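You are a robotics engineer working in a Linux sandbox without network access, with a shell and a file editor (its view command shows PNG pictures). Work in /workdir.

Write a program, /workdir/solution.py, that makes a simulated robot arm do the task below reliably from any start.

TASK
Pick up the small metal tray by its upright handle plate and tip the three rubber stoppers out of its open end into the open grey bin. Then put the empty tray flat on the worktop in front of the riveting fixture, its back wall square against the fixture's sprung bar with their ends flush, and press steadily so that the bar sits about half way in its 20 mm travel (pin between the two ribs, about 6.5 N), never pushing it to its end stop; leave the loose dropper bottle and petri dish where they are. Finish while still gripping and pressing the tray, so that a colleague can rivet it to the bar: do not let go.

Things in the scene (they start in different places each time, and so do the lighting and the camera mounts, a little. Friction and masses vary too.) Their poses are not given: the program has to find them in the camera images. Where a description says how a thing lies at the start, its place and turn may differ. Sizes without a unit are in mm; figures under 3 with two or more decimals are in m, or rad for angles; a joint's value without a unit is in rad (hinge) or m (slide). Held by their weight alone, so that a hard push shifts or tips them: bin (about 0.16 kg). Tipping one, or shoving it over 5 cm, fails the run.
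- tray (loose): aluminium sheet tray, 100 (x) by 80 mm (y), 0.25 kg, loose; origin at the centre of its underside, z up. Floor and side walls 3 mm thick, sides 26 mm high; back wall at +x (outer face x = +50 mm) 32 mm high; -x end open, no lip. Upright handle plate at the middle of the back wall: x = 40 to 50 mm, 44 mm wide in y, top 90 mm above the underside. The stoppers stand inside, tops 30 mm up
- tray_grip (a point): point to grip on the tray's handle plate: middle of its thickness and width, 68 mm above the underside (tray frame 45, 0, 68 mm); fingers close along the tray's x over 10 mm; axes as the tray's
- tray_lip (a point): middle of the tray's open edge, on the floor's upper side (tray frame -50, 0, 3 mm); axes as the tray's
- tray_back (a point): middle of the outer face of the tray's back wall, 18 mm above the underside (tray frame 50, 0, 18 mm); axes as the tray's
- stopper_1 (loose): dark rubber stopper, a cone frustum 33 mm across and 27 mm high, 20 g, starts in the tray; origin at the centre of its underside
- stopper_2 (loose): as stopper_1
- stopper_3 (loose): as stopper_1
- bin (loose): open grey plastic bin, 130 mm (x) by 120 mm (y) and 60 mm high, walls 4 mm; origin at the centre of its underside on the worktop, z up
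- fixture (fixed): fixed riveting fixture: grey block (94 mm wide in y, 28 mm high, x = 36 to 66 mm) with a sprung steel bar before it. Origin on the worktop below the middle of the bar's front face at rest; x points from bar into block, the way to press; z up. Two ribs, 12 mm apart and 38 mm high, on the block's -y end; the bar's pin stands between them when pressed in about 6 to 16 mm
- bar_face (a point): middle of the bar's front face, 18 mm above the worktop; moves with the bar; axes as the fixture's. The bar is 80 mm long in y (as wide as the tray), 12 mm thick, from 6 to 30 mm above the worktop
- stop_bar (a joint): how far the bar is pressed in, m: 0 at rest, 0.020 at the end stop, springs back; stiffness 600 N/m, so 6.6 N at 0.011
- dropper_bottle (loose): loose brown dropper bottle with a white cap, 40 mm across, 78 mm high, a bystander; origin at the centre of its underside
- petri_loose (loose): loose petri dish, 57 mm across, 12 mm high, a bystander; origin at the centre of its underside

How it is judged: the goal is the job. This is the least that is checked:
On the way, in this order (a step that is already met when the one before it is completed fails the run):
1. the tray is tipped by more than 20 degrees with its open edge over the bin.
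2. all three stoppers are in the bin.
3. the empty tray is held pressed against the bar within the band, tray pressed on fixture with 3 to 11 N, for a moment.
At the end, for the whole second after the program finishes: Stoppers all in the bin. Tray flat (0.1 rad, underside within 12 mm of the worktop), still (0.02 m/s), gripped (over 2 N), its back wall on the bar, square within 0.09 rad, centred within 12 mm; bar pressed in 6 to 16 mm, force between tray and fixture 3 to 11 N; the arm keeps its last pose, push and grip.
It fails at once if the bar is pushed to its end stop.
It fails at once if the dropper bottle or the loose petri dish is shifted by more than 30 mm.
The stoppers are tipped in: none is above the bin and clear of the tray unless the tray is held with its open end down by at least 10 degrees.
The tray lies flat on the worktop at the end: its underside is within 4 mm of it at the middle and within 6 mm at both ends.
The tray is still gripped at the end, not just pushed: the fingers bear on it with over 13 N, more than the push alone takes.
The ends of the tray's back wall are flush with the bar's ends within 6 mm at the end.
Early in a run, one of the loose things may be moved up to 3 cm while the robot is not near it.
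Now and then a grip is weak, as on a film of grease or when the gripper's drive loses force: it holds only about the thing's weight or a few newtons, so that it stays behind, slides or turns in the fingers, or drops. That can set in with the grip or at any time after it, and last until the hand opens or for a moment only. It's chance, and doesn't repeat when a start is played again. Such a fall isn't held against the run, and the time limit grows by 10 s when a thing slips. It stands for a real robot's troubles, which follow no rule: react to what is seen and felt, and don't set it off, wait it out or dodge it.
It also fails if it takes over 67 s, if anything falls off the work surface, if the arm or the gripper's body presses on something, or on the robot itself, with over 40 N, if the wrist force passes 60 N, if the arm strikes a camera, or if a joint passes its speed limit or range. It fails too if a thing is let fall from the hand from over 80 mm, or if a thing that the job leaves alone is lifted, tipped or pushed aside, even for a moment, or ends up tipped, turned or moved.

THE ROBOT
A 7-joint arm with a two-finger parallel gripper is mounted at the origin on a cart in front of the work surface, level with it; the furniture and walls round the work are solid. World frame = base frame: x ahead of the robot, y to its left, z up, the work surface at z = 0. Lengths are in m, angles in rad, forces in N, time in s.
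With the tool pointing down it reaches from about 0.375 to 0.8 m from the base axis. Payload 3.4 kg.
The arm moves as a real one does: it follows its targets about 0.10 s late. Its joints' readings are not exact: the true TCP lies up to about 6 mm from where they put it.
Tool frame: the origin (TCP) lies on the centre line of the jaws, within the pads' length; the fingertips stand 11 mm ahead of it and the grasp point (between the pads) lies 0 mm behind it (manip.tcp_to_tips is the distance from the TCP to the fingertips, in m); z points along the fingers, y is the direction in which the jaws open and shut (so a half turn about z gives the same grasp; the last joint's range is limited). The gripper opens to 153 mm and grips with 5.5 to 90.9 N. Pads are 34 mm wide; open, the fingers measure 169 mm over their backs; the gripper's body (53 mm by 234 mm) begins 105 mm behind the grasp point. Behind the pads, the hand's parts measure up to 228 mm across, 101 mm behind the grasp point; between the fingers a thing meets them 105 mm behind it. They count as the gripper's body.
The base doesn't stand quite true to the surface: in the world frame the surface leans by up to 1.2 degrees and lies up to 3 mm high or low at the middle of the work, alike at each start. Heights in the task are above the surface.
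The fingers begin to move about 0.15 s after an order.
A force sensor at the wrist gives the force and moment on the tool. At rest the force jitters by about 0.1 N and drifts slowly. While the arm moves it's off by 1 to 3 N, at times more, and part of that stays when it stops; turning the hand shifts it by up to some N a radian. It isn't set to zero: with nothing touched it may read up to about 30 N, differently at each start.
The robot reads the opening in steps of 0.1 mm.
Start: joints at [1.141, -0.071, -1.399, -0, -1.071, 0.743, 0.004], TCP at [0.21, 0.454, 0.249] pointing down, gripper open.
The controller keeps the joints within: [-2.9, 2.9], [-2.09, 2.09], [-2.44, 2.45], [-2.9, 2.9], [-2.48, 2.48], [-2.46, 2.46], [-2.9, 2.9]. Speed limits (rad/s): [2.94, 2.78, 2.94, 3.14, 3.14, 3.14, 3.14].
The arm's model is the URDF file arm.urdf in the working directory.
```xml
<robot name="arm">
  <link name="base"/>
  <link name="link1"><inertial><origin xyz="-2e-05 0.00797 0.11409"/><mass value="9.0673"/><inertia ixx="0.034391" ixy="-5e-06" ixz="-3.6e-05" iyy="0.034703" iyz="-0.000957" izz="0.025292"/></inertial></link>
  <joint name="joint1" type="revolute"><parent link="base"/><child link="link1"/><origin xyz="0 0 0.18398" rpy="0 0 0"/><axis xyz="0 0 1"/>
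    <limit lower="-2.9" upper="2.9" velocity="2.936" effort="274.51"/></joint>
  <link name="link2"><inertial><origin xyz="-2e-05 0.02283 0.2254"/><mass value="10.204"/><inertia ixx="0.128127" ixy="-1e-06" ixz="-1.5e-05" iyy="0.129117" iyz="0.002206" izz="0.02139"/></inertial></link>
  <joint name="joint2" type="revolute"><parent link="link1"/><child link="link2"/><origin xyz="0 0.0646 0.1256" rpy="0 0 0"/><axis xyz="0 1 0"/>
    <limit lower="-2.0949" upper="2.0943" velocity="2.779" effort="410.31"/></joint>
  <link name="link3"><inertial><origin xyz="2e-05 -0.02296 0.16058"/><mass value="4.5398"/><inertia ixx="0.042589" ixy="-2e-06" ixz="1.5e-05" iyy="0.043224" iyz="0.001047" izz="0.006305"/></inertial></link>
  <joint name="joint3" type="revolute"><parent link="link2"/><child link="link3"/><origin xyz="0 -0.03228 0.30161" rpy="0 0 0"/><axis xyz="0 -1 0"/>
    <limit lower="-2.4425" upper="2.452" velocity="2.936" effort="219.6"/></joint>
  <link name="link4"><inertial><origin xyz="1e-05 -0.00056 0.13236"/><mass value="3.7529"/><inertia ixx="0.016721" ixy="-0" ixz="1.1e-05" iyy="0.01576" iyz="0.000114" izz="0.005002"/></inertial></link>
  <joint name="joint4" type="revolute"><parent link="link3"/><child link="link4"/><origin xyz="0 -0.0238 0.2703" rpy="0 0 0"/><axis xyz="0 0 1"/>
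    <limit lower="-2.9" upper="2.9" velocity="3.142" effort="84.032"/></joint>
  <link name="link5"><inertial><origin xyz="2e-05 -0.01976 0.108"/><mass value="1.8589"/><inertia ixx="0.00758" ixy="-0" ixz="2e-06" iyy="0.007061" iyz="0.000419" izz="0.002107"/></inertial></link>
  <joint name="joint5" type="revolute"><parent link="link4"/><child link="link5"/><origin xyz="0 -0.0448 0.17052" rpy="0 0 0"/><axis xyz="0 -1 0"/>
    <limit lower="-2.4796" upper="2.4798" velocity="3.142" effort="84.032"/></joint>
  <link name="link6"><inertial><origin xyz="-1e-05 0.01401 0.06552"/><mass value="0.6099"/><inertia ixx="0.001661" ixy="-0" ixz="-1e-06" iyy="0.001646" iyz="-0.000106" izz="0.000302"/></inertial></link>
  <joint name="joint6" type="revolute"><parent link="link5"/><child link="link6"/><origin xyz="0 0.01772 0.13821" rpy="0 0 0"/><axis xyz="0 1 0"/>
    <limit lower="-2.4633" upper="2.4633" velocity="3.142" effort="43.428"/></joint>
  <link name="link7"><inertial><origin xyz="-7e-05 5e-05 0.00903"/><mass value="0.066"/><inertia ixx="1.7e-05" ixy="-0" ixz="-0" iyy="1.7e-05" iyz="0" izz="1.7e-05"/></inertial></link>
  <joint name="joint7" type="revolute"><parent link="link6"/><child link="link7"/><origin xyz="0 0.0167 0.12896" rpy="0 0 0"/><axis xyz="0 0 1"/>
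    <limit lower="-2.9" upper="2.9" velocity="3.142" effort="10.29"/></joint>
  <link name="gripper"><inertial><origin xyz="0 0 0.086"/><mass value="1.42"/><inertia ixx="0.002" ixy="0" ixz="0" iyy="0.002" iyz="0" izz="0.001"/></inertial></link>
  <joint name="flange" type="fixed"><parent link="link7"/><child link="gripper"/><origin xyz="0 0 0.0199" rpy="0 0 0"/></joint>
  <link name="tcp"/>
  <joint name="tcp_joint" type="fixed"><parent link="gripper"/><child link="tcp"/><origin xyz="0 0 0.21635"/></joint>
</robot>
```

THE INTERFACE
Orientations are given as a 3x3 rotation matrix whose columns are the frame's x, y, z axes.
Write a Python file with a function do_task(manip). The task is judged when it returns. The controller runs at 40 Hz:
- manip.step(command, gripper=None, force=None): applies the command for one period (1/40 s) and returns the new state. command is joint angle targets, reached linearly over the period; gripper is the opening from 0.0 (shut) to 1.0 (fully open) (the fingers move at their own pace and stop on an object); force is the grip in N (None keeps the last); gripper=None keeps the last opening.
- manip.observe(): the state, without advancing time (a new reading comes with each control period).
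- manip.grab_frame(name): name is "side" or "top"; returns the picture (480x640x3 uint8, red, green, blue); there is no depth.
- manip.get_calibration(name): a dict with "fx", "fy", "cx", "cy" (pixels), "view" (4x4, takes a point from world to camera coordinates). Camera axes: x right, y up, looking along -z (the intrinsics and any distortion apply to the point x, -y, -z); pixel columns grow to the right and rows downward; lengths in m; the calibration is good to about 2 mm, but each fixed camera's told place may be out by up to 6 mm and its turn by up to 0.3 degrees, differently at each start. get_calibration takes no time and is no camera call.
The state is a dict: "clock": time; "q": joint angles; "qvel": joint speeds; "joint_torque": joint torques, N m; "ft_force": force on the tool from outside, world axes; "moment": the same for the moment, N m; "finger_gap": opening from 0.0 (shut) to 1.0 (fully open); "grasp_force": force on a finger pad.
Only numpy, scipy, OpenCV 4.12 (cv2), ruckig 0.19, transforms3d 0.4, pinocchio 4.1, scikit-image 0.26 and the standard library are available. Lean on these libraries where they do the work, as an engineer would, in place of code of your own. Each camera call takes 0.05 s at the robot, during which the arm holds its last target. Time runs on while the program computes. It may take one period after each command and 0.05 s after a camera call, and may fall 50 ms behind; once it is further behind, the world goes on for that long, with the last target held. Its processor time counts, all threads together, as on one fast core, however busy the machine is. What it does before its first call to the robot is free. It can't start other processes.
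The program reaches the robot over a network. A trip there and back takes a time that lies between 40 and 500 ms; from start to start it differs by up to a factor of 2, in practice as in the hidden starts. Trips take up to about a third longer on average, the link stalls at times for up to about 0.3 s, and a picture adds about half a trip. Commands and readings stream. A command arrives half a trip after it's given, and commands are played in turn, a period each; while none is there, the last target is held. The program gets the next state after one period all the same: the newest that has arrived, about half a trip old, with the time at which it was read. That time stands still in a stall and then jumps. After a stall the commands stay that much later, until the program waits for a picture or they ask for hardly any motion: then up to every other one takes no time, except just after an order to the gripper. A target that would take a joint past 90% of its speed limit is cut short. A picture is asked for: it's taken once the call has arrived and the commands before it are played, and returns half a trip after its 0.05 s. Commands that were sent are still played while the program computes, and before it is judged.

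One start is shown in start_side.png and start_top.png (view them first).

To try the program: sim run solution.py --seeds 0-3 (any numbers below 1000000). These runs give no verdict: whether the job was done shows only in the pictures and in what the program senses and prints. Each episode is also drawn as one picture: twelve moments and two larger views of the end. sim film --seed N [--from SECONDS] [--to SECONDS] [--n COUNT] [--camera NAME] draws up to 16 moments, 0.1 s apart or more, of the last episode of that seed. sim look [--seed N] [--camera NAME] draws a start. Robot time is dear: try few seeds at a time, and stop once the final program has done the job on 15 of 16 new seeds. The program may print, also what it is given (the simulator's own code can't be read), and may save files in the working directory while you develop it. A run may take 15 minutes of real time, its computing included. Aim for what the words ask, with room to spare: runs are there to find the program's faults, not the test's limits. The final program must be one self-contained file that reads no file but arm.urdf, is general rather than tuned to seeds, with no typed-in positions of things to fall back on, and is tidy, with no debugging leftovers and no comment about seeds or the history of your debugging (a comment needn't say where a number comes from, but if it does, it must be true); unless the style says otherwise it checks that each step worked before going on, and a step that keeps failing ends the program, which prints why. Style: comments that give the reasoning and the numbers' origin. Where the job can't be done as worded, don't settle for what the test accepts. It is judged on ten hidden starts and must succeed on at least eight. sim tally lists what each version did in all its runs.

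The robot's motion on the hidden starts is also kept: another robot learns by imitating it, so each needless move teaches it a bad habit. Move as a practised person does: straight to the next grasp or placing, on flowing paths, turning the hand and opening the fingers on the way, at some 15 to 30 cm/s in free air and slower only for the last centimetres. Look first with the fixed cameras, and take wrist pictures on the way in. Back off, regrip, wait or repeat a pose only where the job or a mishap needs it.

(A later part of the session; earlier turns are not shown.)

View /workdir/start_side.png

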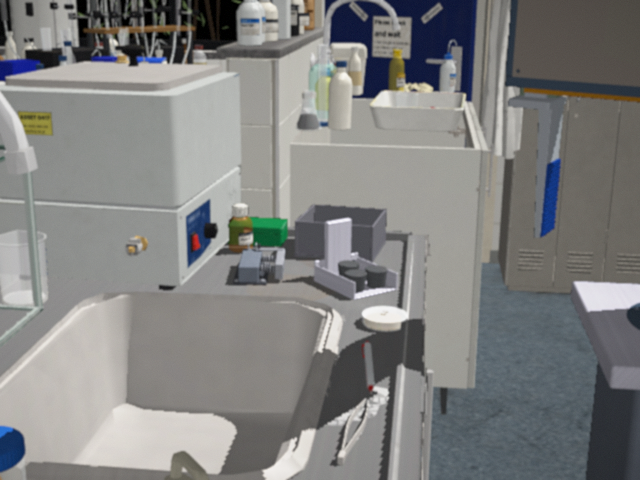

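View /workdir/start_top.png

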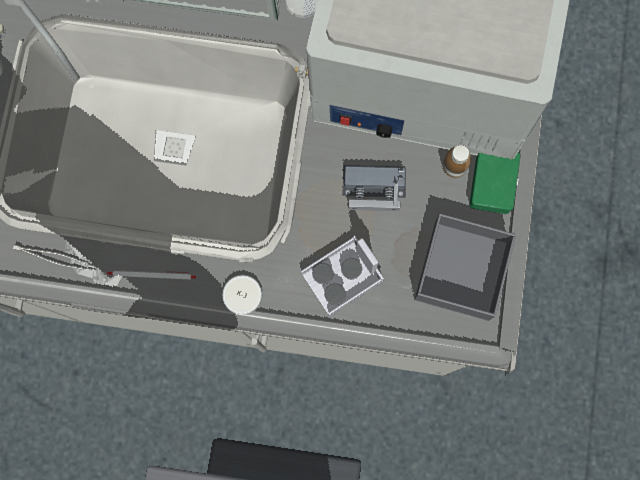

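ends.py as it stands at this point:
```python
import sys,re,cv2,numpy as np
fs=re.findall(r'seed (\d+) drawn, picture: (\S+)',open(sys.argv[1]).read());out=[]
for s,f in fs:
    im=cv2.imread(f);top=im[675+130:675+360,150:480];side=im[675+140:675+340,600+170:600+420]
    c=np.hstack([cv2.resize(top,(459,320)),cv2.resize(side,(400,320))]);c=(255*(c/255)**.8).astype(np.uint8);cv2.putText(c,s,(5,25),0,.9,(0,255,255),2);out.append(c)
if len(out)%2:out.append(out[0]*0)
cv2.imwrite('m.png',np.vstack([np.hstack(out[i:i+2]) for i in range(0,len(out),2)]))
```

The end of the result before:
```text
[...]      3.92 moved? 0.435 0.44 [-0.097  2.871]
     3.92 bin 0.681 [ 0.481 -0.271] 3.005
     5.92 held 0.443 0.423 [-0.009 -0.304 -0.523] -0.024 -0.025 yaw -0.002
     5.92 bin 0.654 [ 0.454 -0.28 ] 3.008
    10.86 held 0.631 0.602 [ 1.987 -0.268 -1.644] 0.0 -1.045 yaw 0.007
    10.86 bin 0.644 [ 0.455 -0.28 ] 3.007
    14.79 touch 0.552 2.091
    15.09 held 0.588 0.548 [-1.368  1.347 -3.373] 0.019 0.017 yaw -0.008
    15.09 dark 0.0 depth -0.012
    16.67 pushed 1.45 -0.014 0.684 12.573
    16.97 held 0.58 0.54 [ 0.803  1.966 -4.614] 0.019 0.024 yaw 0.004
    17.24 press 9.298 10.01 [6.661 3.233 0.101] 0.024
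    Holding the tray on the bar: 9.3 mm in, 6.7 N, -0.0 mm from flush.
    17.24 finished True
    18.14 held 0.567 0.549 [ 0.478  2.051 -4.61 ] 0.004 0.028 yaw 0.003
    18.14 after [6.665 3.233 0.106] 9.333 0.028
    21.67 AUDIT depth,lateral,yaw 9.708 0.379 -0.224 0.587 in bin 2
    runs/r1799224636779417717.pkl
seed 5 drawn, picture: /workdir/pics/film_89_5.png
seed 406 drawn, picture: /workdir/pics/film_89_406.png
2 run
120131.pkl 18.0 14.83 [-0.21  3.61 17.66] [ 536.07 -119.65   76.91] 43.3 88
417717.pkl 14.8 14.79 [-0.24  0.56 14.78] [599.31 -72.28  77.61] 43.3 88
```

```bash
cd /workdir && sed -n '155,200p' solution.py; sed -n '/^class Job/,/def landing_place/p' solution.py; sed -n '/def load_strays/,$p' solution.py; grep -n -i "seed\|LOG(\|debug" solution.py; awk 'length>120{print FNR": "length}' solution.py
```

```text
FULL_GAP = 153 * MM
PLATE_WIDTH = 44 * MM
OPEN_GAP = 84 * MM            # 20 mm a side: more than the camera and arm errors together
HAND_OPEN, HAND_SHUT = hand_shape(OPEN_GAP / MM), hand_shape(PLATE_WIDTH / MM)
PLATE = np.array([45, 0, 70]) * MM  # middle of the part of the plate that the pads hold
BACK = np.array([50, 0, 18]) * MM   # where the back wall meets the bar
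FIRM_GRIP = 88.0              # N; the pads' friction has to hold the press's 0.3 N m
LIGHT_GRIP = 20.0             # N; carries the tray, but lets it yield if it lands too soon

CARRY_HEIGHT = 100 * MM       # underside; clears the 78 mm bottle and the 60 mm bin
# The tray pours towards -y. Towards the robot the elbow would fold past its range, away from
# it the hand would hit the bath, and towards +y it would block the top camera.
POUR_HEADING = np.radians(80)
POUR_HEIGHT = 70 * MM         # lip; 10 mm above the rim
BAR_STIFFNESS = 600.0         # N/m
PRESS_DEPTH = 6.5 / BAR_STIFFNESS

FAST, NEAR, SLOW, CREEP = 0.28, 0.12, 0.035, 0.008  # m/s: free air, beside things, sliding, touching
TURN_RATE, TILT_RATE = 2.0, 0.85      # rad/s
# Tilts in degrees, and the speed up to each. The stoppers start at about 40 degrees; if the slope
# grew fast then, they would tumble off it in a leap. 22 mm/s is 0.2 rad/s about the open edge.
POUR = [(0, FAST), (10, FAST), (20, FAST), (30, FAST), (35, FAST), (42, 0.022), (48, 0.022), (54, FAST), (60, FAST)]
WRIST_RANGE = 2.84            # of the last joint's 2.9 rad


class Mishap(Exception):
    """A step did not work; it is worth putting right and trying again."""


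class GiveUp(Exception):
    """The job can't be carried on."""


# ------------------------------------------------------------------------------------ vision

class View:
    """One picture with its camera; shift (pixels) corrects the camera's told aim."""

    def __init__(self, image, calibration, shift=(0.0, 0.0)):
        self.focal = np.array([calibration["fx"], -calibration["fy"]])
        self.centre = np.array([calibration["cx"], calibration["cy"]]) + shift
        self.to_camera = np.asarray(calibration["view"], float) @ BENCH
        self.eye = np.linalg.inv(self.to_camera)[:3, 3]
        self.image = np.float32(image) + 15  # the offset keeps noise in black from looking like contrast

    def project(self, points):
class Job:
    def __init__(self, manip):
        self.manip, self.arm = manip, Arm(manip)
        self.side_shift = np.zeros(2)  # pixels that make the side camera agree with the top one
        self.bin_shift = np.zeros(2)   # and what the bin needs on top of that
        self.offset = np.zeros(3)      # where the cameras see the hand, less where the joints put it
        self.y_doubt = 4.5 * MM        # how far its y may be out
        self.fixture = self.bin = self.tray = None
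        self.grip = None               # the tray's pose in the hand, while it is held
        self.tray_was_moved = False
        self.loaded = True             # the tray has stoppers in it
        self.may_have_spilt = False    # something went wrong with stoppers in the tray
        self.last_top = None           # the top view in which the strays were found
        self.free_force = None         # the wrist force with the tray hanging free
        self.strays = []               # places of stoppers lying on the worktop

    # ---- looking

    def look(self, *names):
        views = [View(self.manip.grab_frame(name), self.manip.get_calibration(name),
                      self.side_shift * (name == "side")) for name in names]
        self.arm.state = self.manip.observe()
        return views

    def hand(self):
        return pose(*self.offset) @ self.arm.actual

    def survey(self):
        """Find everything, with the arm out of the top camera's way."""
        top, side = views = self.look("top", "side")
        first, spread = self.fixture is None, ((3, 3, 0), (0, 0, 0.04))
        if first:
            # 6 mm and 0.3 degrees on each camera can put the side picture 15 pixels out.
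            self.bin, quality, bin_shift = best_fit(BIN, candidates(top, BIN, 3), views, *spread, slack=6)
            side.centre += bin_shift
            self.fixture, other, more = best_fit(
                FIXTURE, candidates(top, FIXTURE, 3, [(BIN, self.bin)]), views, *spread, slack=2)
            if min(quality, other) < 0.35:
                raise GiveUp("the bin or the fixture is not to be seen")
            side.centre += more
            self.side_shift = bin_shift + more
        else:
            self.find_bin_again([top])
        guesses = candidates(top, TRAY, 6, [(BIN, self.bin), (FIXTURE, self.fixture)])
        tray = best_fit(TRAY, guesses + ([] if first else [self.tray]), views, *spread, slack=2)[0]
        # From above the tray looks much the same either way round, so try both with care.
        self.tray, quality, more = best_fit(TRAY, [tray, tray @ pose(yaw=np.pi)], views, *spread, slack=2)
        if quality < 0.42:
            raise GiveUp("the tray is not standing upright on the worktop")
        if first:
            # Heights go by the tray, whose foot isn't hidden by the sink's rim as the fixture's is.
            self.side_shift[1] += more[1]
            self.bin_shift = bin_shift - self.side_shift
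        blobs = find_stoppers(top, self.fixture)
        in_tray = sum(score > 0.65 and TRAY.covers(self.tray, p, -5 * MM) for score, p in blobs)
        in_bin = 0 if first else sum(score > 0.75 and BIN.covers(self.bin, p, -12 * MM) for score, p in blobs)
        # In a tray that has been tipped out, a dark patch is a shadow; press() checks that again.
        in_tray *= self.loaded
        self.loaded = first or in_tray > 0
        # Strays are looked for only if a stopper may be astray and not all three are accounted for.
        if first or self.strays or self.may_have_spilt:
            missing = max(0, 3 - in_tray - in_bin)
            self.strays = self.strays_among(blobs, side, [(TRAY, self.tray)])[:missing]
            if self.may_have_spilt and len(self.strays) < missing:
                print(f"{missing - len(self.strays)} stopper(s) not in sight: in shadow, or lost.")
            self.may_have_spilt, self.last_top = False, top

    def strays_among(self, blobs, side, others):
        """The blobs on the open worktop that the side camera shows to be more than a shadow."""
        things, places = [(BIN, self.bin), *others], []
        for score, place in blobs:
            if not any(shape.covers(T, place, 8 * MM) for shape, T in things):
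                middle = place[None] + [0, 0, 14 * MM]
                hidden = any(shape.hides(T, middle, side.eye)[0] for shape, T in things + [(FIXTURE, self.fixture)])
                if score > 0.8 if hidden else score > 0.75 and stands_out(side, place) > 0.25:
                    places.append(place)
        return places

    @staticmethod
    def near(T):
        """Guesses for a thing that may have been moved by up to 3 cm."""
        return [T] + [pose(0.02 * np.cos(a), 0.02 * np.sin(a)) @ T for a in np.arange(6) * np.pi / 3]

    def find_bin_again(self, views, screens=()):
        self.bin = best_fit(BIN, self.near(self.bin), views, (7, 7, 0), (0, 0, 0.06), screens=screens)[0]

    def follow_bin(self, side, screens):
        """Keep track of the bin until the pour, since it may be moved at any time before."""
        if self.loaded:
            # One pixel is 5 mm of y in this picture, so the bin is measured with its own shift.
            side.centre += self.bin_shift
            self.find_bin_again([side], screens)

    def tray_has_moved(self, side, hand):
        """Whether the tray clearly fits the side picture better somewhere nearby."""
        screens = [(HAND_OPEN, hand)]
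        stayed, old, _ = fit(TRAY, self.tray, [side], (1.5, 1.5, 0), (0, 0, 0.02), screens=screens, passes=1)
        moved, new, _ = best_fit(TRAY, self.near(self.tray), [side], (6, 6, 0), (0, 0, 0.08), screens=screens)
        return new > old + 0.06 and explains_more(TRAY, moved, stayed, [side], screens)

    def see_hand(self, shape, views):
        """The hand's pose in the views. The side camera alone can't tell its y."""
        hand = self.hand()
        seen, quality, _ = fit(shape, hand, views, (5, 7 * (len(views) > 1), 5), bench_axes=True)
        if quality < 0.25:
            raise Mishap("the hand is not to be seen where it should be")
        return seen

    def see_held_tray(self, views, hand, screens=()):
        """Check that the tray has neither slid nor swung in the fingers; return its pose."""
        expected, screens = hand @ self.grip, [(HAND_SHUT, hand), *screens]
        options = dict(shift_mm=(4, 1.5, 3), turn=(0, 0.04, 0.04), pivot=PLATE, screens=screens)
        seen, quality, _ = fit(TRAY, expected, views, **options)
        # Let loose, the tray hangs with its open end 0.45 rad down, or it slides out downwards.
        hang = -0.45 - pitch_of(expected)
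        slips = [expected @ about(PLATE, pose(pitch=hang * k)) for k in (0.33, 0.67, 1)]
        slips += [pose(z=-drop * MM) @ expected for drop in (14, 28)]
        other = max((fit(TRAY, T, views, passes=1, **options) for T in slips), key=lambda f: f[1])
        if other[1] > quality + 0.03:
            seen = other[0]
        change = between(expected @ pose(*PLATE), seen @ pose(*PLATE))
        if abs(pitch_of(change)) > 0.09 or abs(change[2, 3]) > 7 * MM:
            stayed = fit(TRAY, expected, views, (4, 1.5, 1.5), (0, 0.01, 0.04), PLATE, screens)[0]
            if explains_more(TRAY, seen, stayed, views, screens):
                raise Mishap("the tray has slipped in the fingers")
            return stayed
        return seen

    def note_grip(self, hand, tray):
        """Take over how the tray is seen to sit: friction keeps it a few degrees askew in the pads."""
        change = between(hand @ self.grip @ pose(*PLATE), tray @ pose(*PLATE))
        self.grip = self.grip @ about(PLATE, pose(change[0, 3], 0, 0, yaw_of(change), pitch_of(change)))

    # ---- moving

    def go(self, waypoints, stop=lambda: False):
        """Move the hand through (pose, speed) waypoints given as the cameras see things."""
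        return self.arm.move([(pose(*-self.offset) @ T, speed) for T, speed in waypoints], stop)

    def holding(self):
        return abs(self.arm.state["finger_gap"] * FULL_GAP - PLATE_WIDTH) < 5 * MM

    def grip_failing(self):
        return not self.holding() or max(self.arm.pad_forces) < 0.7 * min(self.arm.squeezes)

    def carry(self, waypoints, stop=lambda: False):
        """Move the held tray through (pose, speed) waypoints, feeling for a failing grip."""
        from_tray = np.linalg.inv(self.grip)
        done = self.go([(T @ from_tray, speed) for T, speed in waypoints], lambda: self.grip_failing() or stop())
        if not done and not stop():
            raise Mishap("the grip is failing" if self.holding() else "the tray has dropped")
        return done

    def aim(self):
        """Where the hand has been sent, as the cameras see things."""
        return pose(*self.offset) @ self.arm.target

    def stand_clear(self):
        """Rise and swing to the left until the top camera sees the whole work area."""
        start = self.aim()
        height = max(start[2, 3], 0.15)
        clear = pose(WORK_CENTRE[0] - 0.08, WORK_CENTRE[1] + WORK_RADIUS + 0.08, 0.2)
        clear = clear @ pose(yaw=np.clip(self.arm.twist(start), -1.5, 1.5))
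        self.go([(pose(z=height - start[2, 3]) @ start, FAST), (clear, FAST)])

    # ---- the steps

    def choose_grip(self):
        """The tray's pose in the hand: the way round that suits the end, if the last joint allows.

        A low grip gives the pads more plate and the push less leverage; a high one keeps the
        open fingers above the rim of a bin that stands close by.
        """
        # The bin may yet be moved by 30 mm, and its y and the hand's may be 15 mm out together.
        fingers = np.array([28, 62, -50, 50]) + np.array([-45, 45, -45, 45])
        cramped = overlap(self.tray, fingers * MM, self.bin, BIN.footprint)
        grips = [np.linalg.inv(pose(PLATE[0], 0, (75 if cramped else 60) * MM, turn)) for turn in (0, np.pi)]
        return next(g for g in grips if self.in_range(self.tray, g))

    def in_range(self, tray, grip):
        return abs(self.arm.twist(tray @ np.linalg.inv(grip))) < WRIST_RANGE

    def pick_up(self):
        """Grip the plate and lift the tray far enough to see that it comes along."""
        arm = self.arm
        arm.gap = OPEN_GAP
        # The fingertips stop 15 mm above the plate for a look, in case something has been moved.
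        above, start = at_height(self.tray @ np.linalg.inv(self.choose_grip()), 116 * MM), self.aim()
        rise = [(at_height(start, above[2, 3]), FAST)] if start[2, 3] < 105 * MM else []
        self.go(rise + [(above, FAST)])
        arm.settle(2 * MM)
        side, = self.look("side")
        hand = self.see_hand(HAND_OPEN, [side])
        self.offset += (hand - self.hand())[:3, 3]
        # A thing is moved once at most; after that the survey's two pictures outrank this one.
        if not self.tray_was_moved and self.tray_has_moved(side, hand):
            self.tray_was_moved = True
            raise Mishap("the tray is not where it was seen")
        self.follow_bin(side, [(TRAY, self.tray), (HAND_OPEN, hand)])
        grip = self.choose_grip()
        grasp = self.tray @ np.linalg.inv(grip)
        if not self.go([(at_height(grasp, 105 * MM), FAST), (grasp, NEAR)], arm.bump_guard(8)):
            raise Mishap("the fingers met something on the way down")
        arm.close(FIRM_GRIP)
        if self.grip_failing():
            raise Mishap("the fingers did not close firmly on the plate")
        self.grip = grip
        # At 30 mm a tray that slips still rests on its open end, too flat to spill.
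        self.carry([(pose(z=30 * MM) @ self.tray, FAST)])
        arm.hold(0.1)
        side, = self.look("side")
        hand = self.see_hand(HAND_SHUT, [side])
        self.follow_bin(side, [(TRAY, self.see_held_tray([side], hand)), (HAND_SHUT, hand)])

    def pour(self):
        """Carry the tray over the bin and tip it about its open edge."""
        start = self.aim() @ self.grip
        # The stoppers fly forwards, so the open edge stops short of the middle. That leaves
        # room on all sides even if the bin is moved by 3 cm after the last look.
        lip = pose(*self.bin[:2, 3], 0, POUR_HEADING) @ pose(17 * MM)
        path = [(at_height(start, CARRY_HEIGHT), FAST)]
        for tilt, speed in POUR:
            height = np.interp(tilt, (0, 30), (CARRY_HEIGHT, POUR_HEIGHT))
            path.append((lip @ pose(z=height, pitch=-np.radians(tilt)) @ pose(50 * MM), speed))
        self.carry(path)
        self.arm.settle(1.2 * MM)
        views = self.look("side", "top")
        hand = self.see_hand(HAND_SHUT, views)
        tray = self.see_held_tray(views, hand)
        self.note_grip(hand, tray)
        self.loaded = False
        self.find_bin_again(views[1:], [(TRAY, tray), (HAND_SHUT, hand)])
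        # With the hand leaning out, a stopper that had missed the bin would show. It has to score
        # well, because a patch of shadow framed by the fingers reaches 0.8.
        blobs = [blob for blob in find_stoppers(views[1], self.fixture) if blob[0] > 0.83]
        self.strays = self.strays or self.strays_among(blobs, views[0], [(TRAY, tray)])

    def landing_place(self):
    def load_strays(self):
        """Put up to two stray stoppers into the empty tray, since they have to be tipped in."""
        arm = self.arm
        for stray, slot in zip(self.strays, (14 * MM, -24 * MM)):
            yaw = clearest_yaw(self.last_top, stray, [(TRAY, self.tray), (BIN, self.bin), (FIXTURE, self.fixture)])
            grasp = pose(*stray[:2], 19 * MM, yaw)  # the fingertips stay 8 mm above the worktop
            # Clear of the tray's 90 mm plate.
            high = at_height(grasp, 0.125)
            arm.gap = 60 * MM
            if not self.go([(high, FAST), (at_height(grasp, 0.05), FAST), (grasp, SLOW)], arm.bump_guard(6)):
                raise Mishap("the fingers met something beside a stray stopper")
            if not 20 * MM < arm.close(LIGHT_GRIP) < 45 * MM:
                raise Mishap("the fingers missed a stray stopper")
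            drop = self.tray @ pose(slot, 0, 25 * MM)
            if abs(arm.twist(drop)) > np.pi / 2:
                drop = drop @ pose(yaw=np.pi)
            self.go([(high, FAST), (at_height(drop, 0.125), FAST), (at_height(drop, 0.06), FAST), (drop, NEAR / 2)],
                    arm.bump_guard(6))
            held = arm.state["finger_gap"] * FULL_GAP
            arm.open(held + 12 * MM)
            if held < 20 * MM:
                raise Mishap("a stray stopper has dropped from the fingers")
            self.strays, self.loaded = self.strays[1:], True
            self.go([(at_height(drop, 0.125), FAST)])

    def recover(self):
        """After a mishap, get the tray onto the worktop and the hand open."""
        arm = self.arm
        if self.grip is not None and self.holding():
            start, from_tray = self.aim() @ self.grip, np.linalg.inv(self.grip)
            if start[2, 3] < 5 * MM:
                # On the worktop already: ease off the bar so that it doesn't shove the tray.
                depth = apply(between(self.fixture, start), [50 * MM, 0, 0])
                back = np.clip(depth[0] + 5 * MM, 0, 20 * MM) * (abs(depth[1]) < 20 * MM)
                path = [(start @ pose(-back), 2 * SLOW)]
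            elif start[2, 3] < 45 * MM:
                path = [(at_height(start, 0), NEAR / 2)]
            else:
                # A swung tray's open end hangs 40 mm low.
                place = self.landing_place()[0]
                approach = place @ pose(-35 * MM, 0, 45 * MM)
                self.go([(T @ from_tray, speed) for T, speed in self.way_out(start, CARRY_HEIGHT + 0.015) + [
                    (at_height(approach, CARRY_HEIGHT + 0.015), FAST), (approach, NEAR)]], lambda: not self.holding())
                path = [(place, NEAR / 2)]
            if self.holding():
                # In a light grip the tray turns flat again as it lands.
                arm.squeeze = 8.0
                self.go([(T @ from_tray, speed) for T, speed in path], arm.bump_guard(12))
        if self.grip is not None:
            self.let_go()
        elif arm.gap == 0:
            arm.open(OPEN_GAP)

    def attempt(self):
        """Carry the job on from wherever it stands. Returns True once the tray is pressed home."""
        if self.grip is None:
            if self.strays and not self.loaded:
                self.load_strays()
            self.pick_up()
        if self.loaded:
            self.pour()
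        square = self.put_down()
        if square and not self.strays:
            return self.press()
        print("Letting go:", "a stopper seems to lie on the worktop." if self.strays else "the last joint has run out.")
        self.let_go()
        if self.strays:
            self.stand_clear()
            self.survey()
        return False

    def run(self):
        self.survey()
        for _ in range(6):
            try:
                if self.attempt():
                    return
            except Mishap as mishap:
                print(f"Trying again: {mishap}.")
                self.may_have_spilt |= self.loaded
                self.recover()
                self.stand_clear()
                self.survey()
        raise GiveUp("six tries were not enough")


def do_task(manip):
    try:
        Job(manip).run()
    except GiveUp as reason:
        print(f"Stopping: {reason}.")
211:        return np.log(self.sample(self.project(apply(T, grid))))
```

```bash
cd /workdir && sed -i "s/the press's 0.3 N m/the press's 0.3 to 0.4 N m/; s/keeps it a few degrees askew/can keep it several degrees askew/" solution.py && sim run solution.py --seeds 500-505 | tee o1.txt | grep -v drawn; python ends.py o1.txt; sim tally | grep stands
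```

View /workdir/m.png

```text
seed 500: ran (30.58 s, 1.38 s of it while the program computed)
  peaks (forces smoothed over 0.04 s; joint_speed as a share of its limit): {'wrist_N': 16.95, 'joint_speed': 0.64}
  printed:
    Letting go: the last joint has run out.
    Trying again: the grip is failing.
    Holding the tray on the bar: 9.4 mm in, 6.4 N, -0.8 mm from flush.
seed 501: ran (16.93 s, 0.97 s of it while the program computed)
  peaks (forces smoothed over 0.04 s; joint_speed as a share of its limit): {'wrist_N': 12.44, 'joint_speed': 0.69}
  printed:
    Holding the tray on the bar: 9.0 mm in, 6.2 N, 1.5 mm from flush.
seed 502: ran (17.54 s, 1.08 s of it while the program computed)
  peaks (forces smoothed over 0.04 s; joint_speed as a share of its limit): {'wrist_N': 16.43, 'joint_speed': 0.74}
  printed:
    Holding the tray on the bar: 9.8 mm in, 6.4 N, -0.2 mm from flush.
seed 503: ran (16.89 s, 1.07 s of it while the program computed)
  peaks (forces smoothed over 0.04 s; joint_speed as a share of its limit): {'wrist_N': 16.47, 'joint_speed': 0.7}
  printed:
    Holding the tray on the bar: 8.8 mm in, 6.3 N, -0.0 mm from flush.
seed 504: ran (16.23 s, 1.02 s of it while the program computed)
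  peaks (forces smoothed over 0.04 s; joint_speed as a share of its limit): {'wrist_N': 7.47, 'joint_speed': 0.68}
  printed:
    Holding the tray on the bar: 10.0 mm in, 6.2 N, 0.5 mm from flush.
seed 505: ran (17.52 s, 1.02 s of it while the program computed)
  peaks (forces smoothed over 0.04 s; joint_speed as a share of its limit): {'wrist_N': 16.2, 'joint_speed': 0.72}
  printed:
    Holding the tray on the bar: 9.9 mm in, 6.5 N, 0.1 mm from flush.
6 run
version 20, solution.py as it stands: 6 runs, on seeds 500-505; peak wrist force 17 N, highest fall 38 mm, largest shift of a thing to be left alone 0 mm
```

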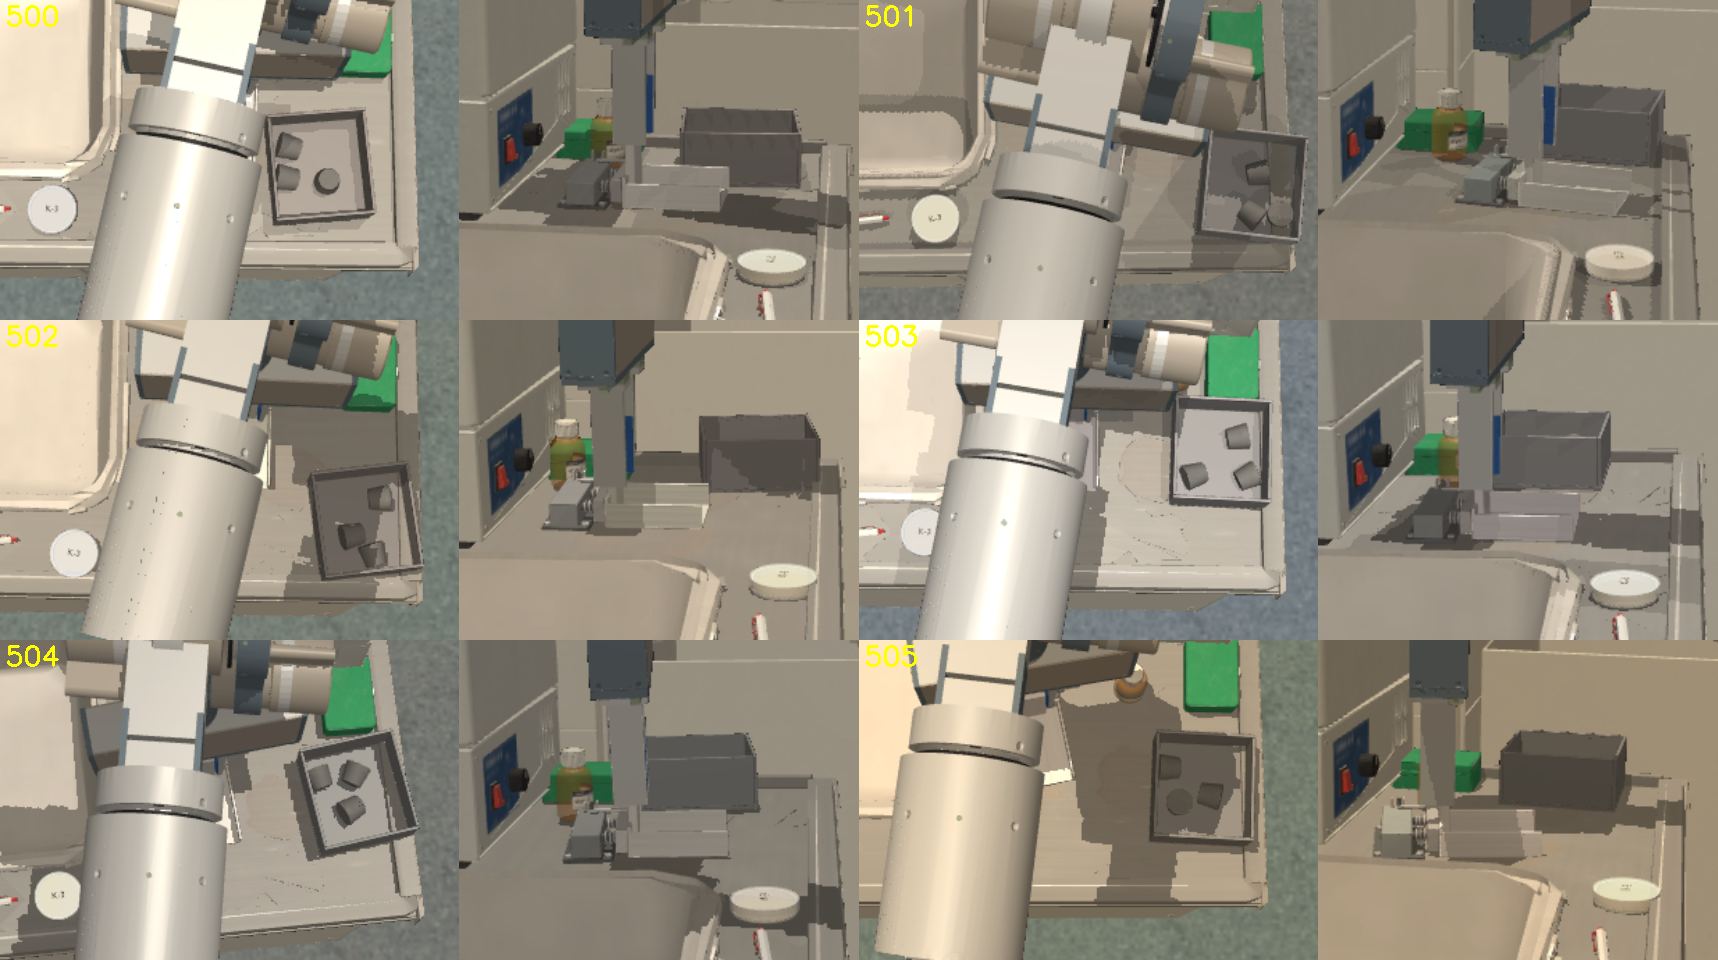

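```bash
cd /workdir && sim run solution.py --seeds 506-510 | tee o2.txt | grep -v drawn; python ends.py o2.txt; sim tally | grep stands
```

View /workdir/m.png

```text
seed 506: ran (25.47 s, 1.61 s of it while the program computed)
  peaks (forces smoothed over 0.04 s; joint_speed as a share of its limit): {'wrist_N': 15.48, 'joint_speed': 0.73}
  printed:
    Trying again: the tray has slipped in the fingers.
    Holding the tray on the bar: 10.0 mm in, 6.3 N, -0.3 mm from flush.
seed 507: ran (17.21 s, 1.02 s of it while the program computed)
  peaks (forces smoothed over 0.04 s; joint_speed as a share of its limit): {'wrist_N': 11.92, 'joint_speed': 0.71}
  printed:
    Holding the tray on the bar: 9.9 mm in, 6.4 N, -0.5 mm from flush.
seed 508: ran (18.42 s, 1.18 s of it while the program computed)
  peaks (forces smoothed over 0.04 s; joint_speed as a share of its limit): {'wrist_N': 16.32, 'joint_speed': 0.71}
  printed:
    Holding the tray on the bar: 10.4 mm in, 6.6 N, -1.1 mm from flush.
seed 509: ran (17.14 s, 1.03 s of it while the program computed)
  peaks (forces smoothed over 0.04 s; joint_speed as a share of its limit): {'wrist_N': 12.23, 'joint_speed': 0.7}
  printed:
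    Holding the tray on the bar: 8.4 mm in, 7.3 N, 0.3 mm from flush.
seed 510: ran (18.03 s, 1.05 s of it while the program computed)
  peaks (forces smoothed over 0.04 s; joint_speed as a share of its limit): {'wrist_N': 16.97, 'joint_speed': 0.71}
  printed:
    Holding the tray on the bar: 9.6 mm in, 6.2 N, -0.3 mm from flush.
5 run
version 20, solution.py as it stands: 11 runs, on seeds 500-510; peak wrist force 17 N, highest fall 95 mm, largest shift of a thing to be left alone 0 mm
```

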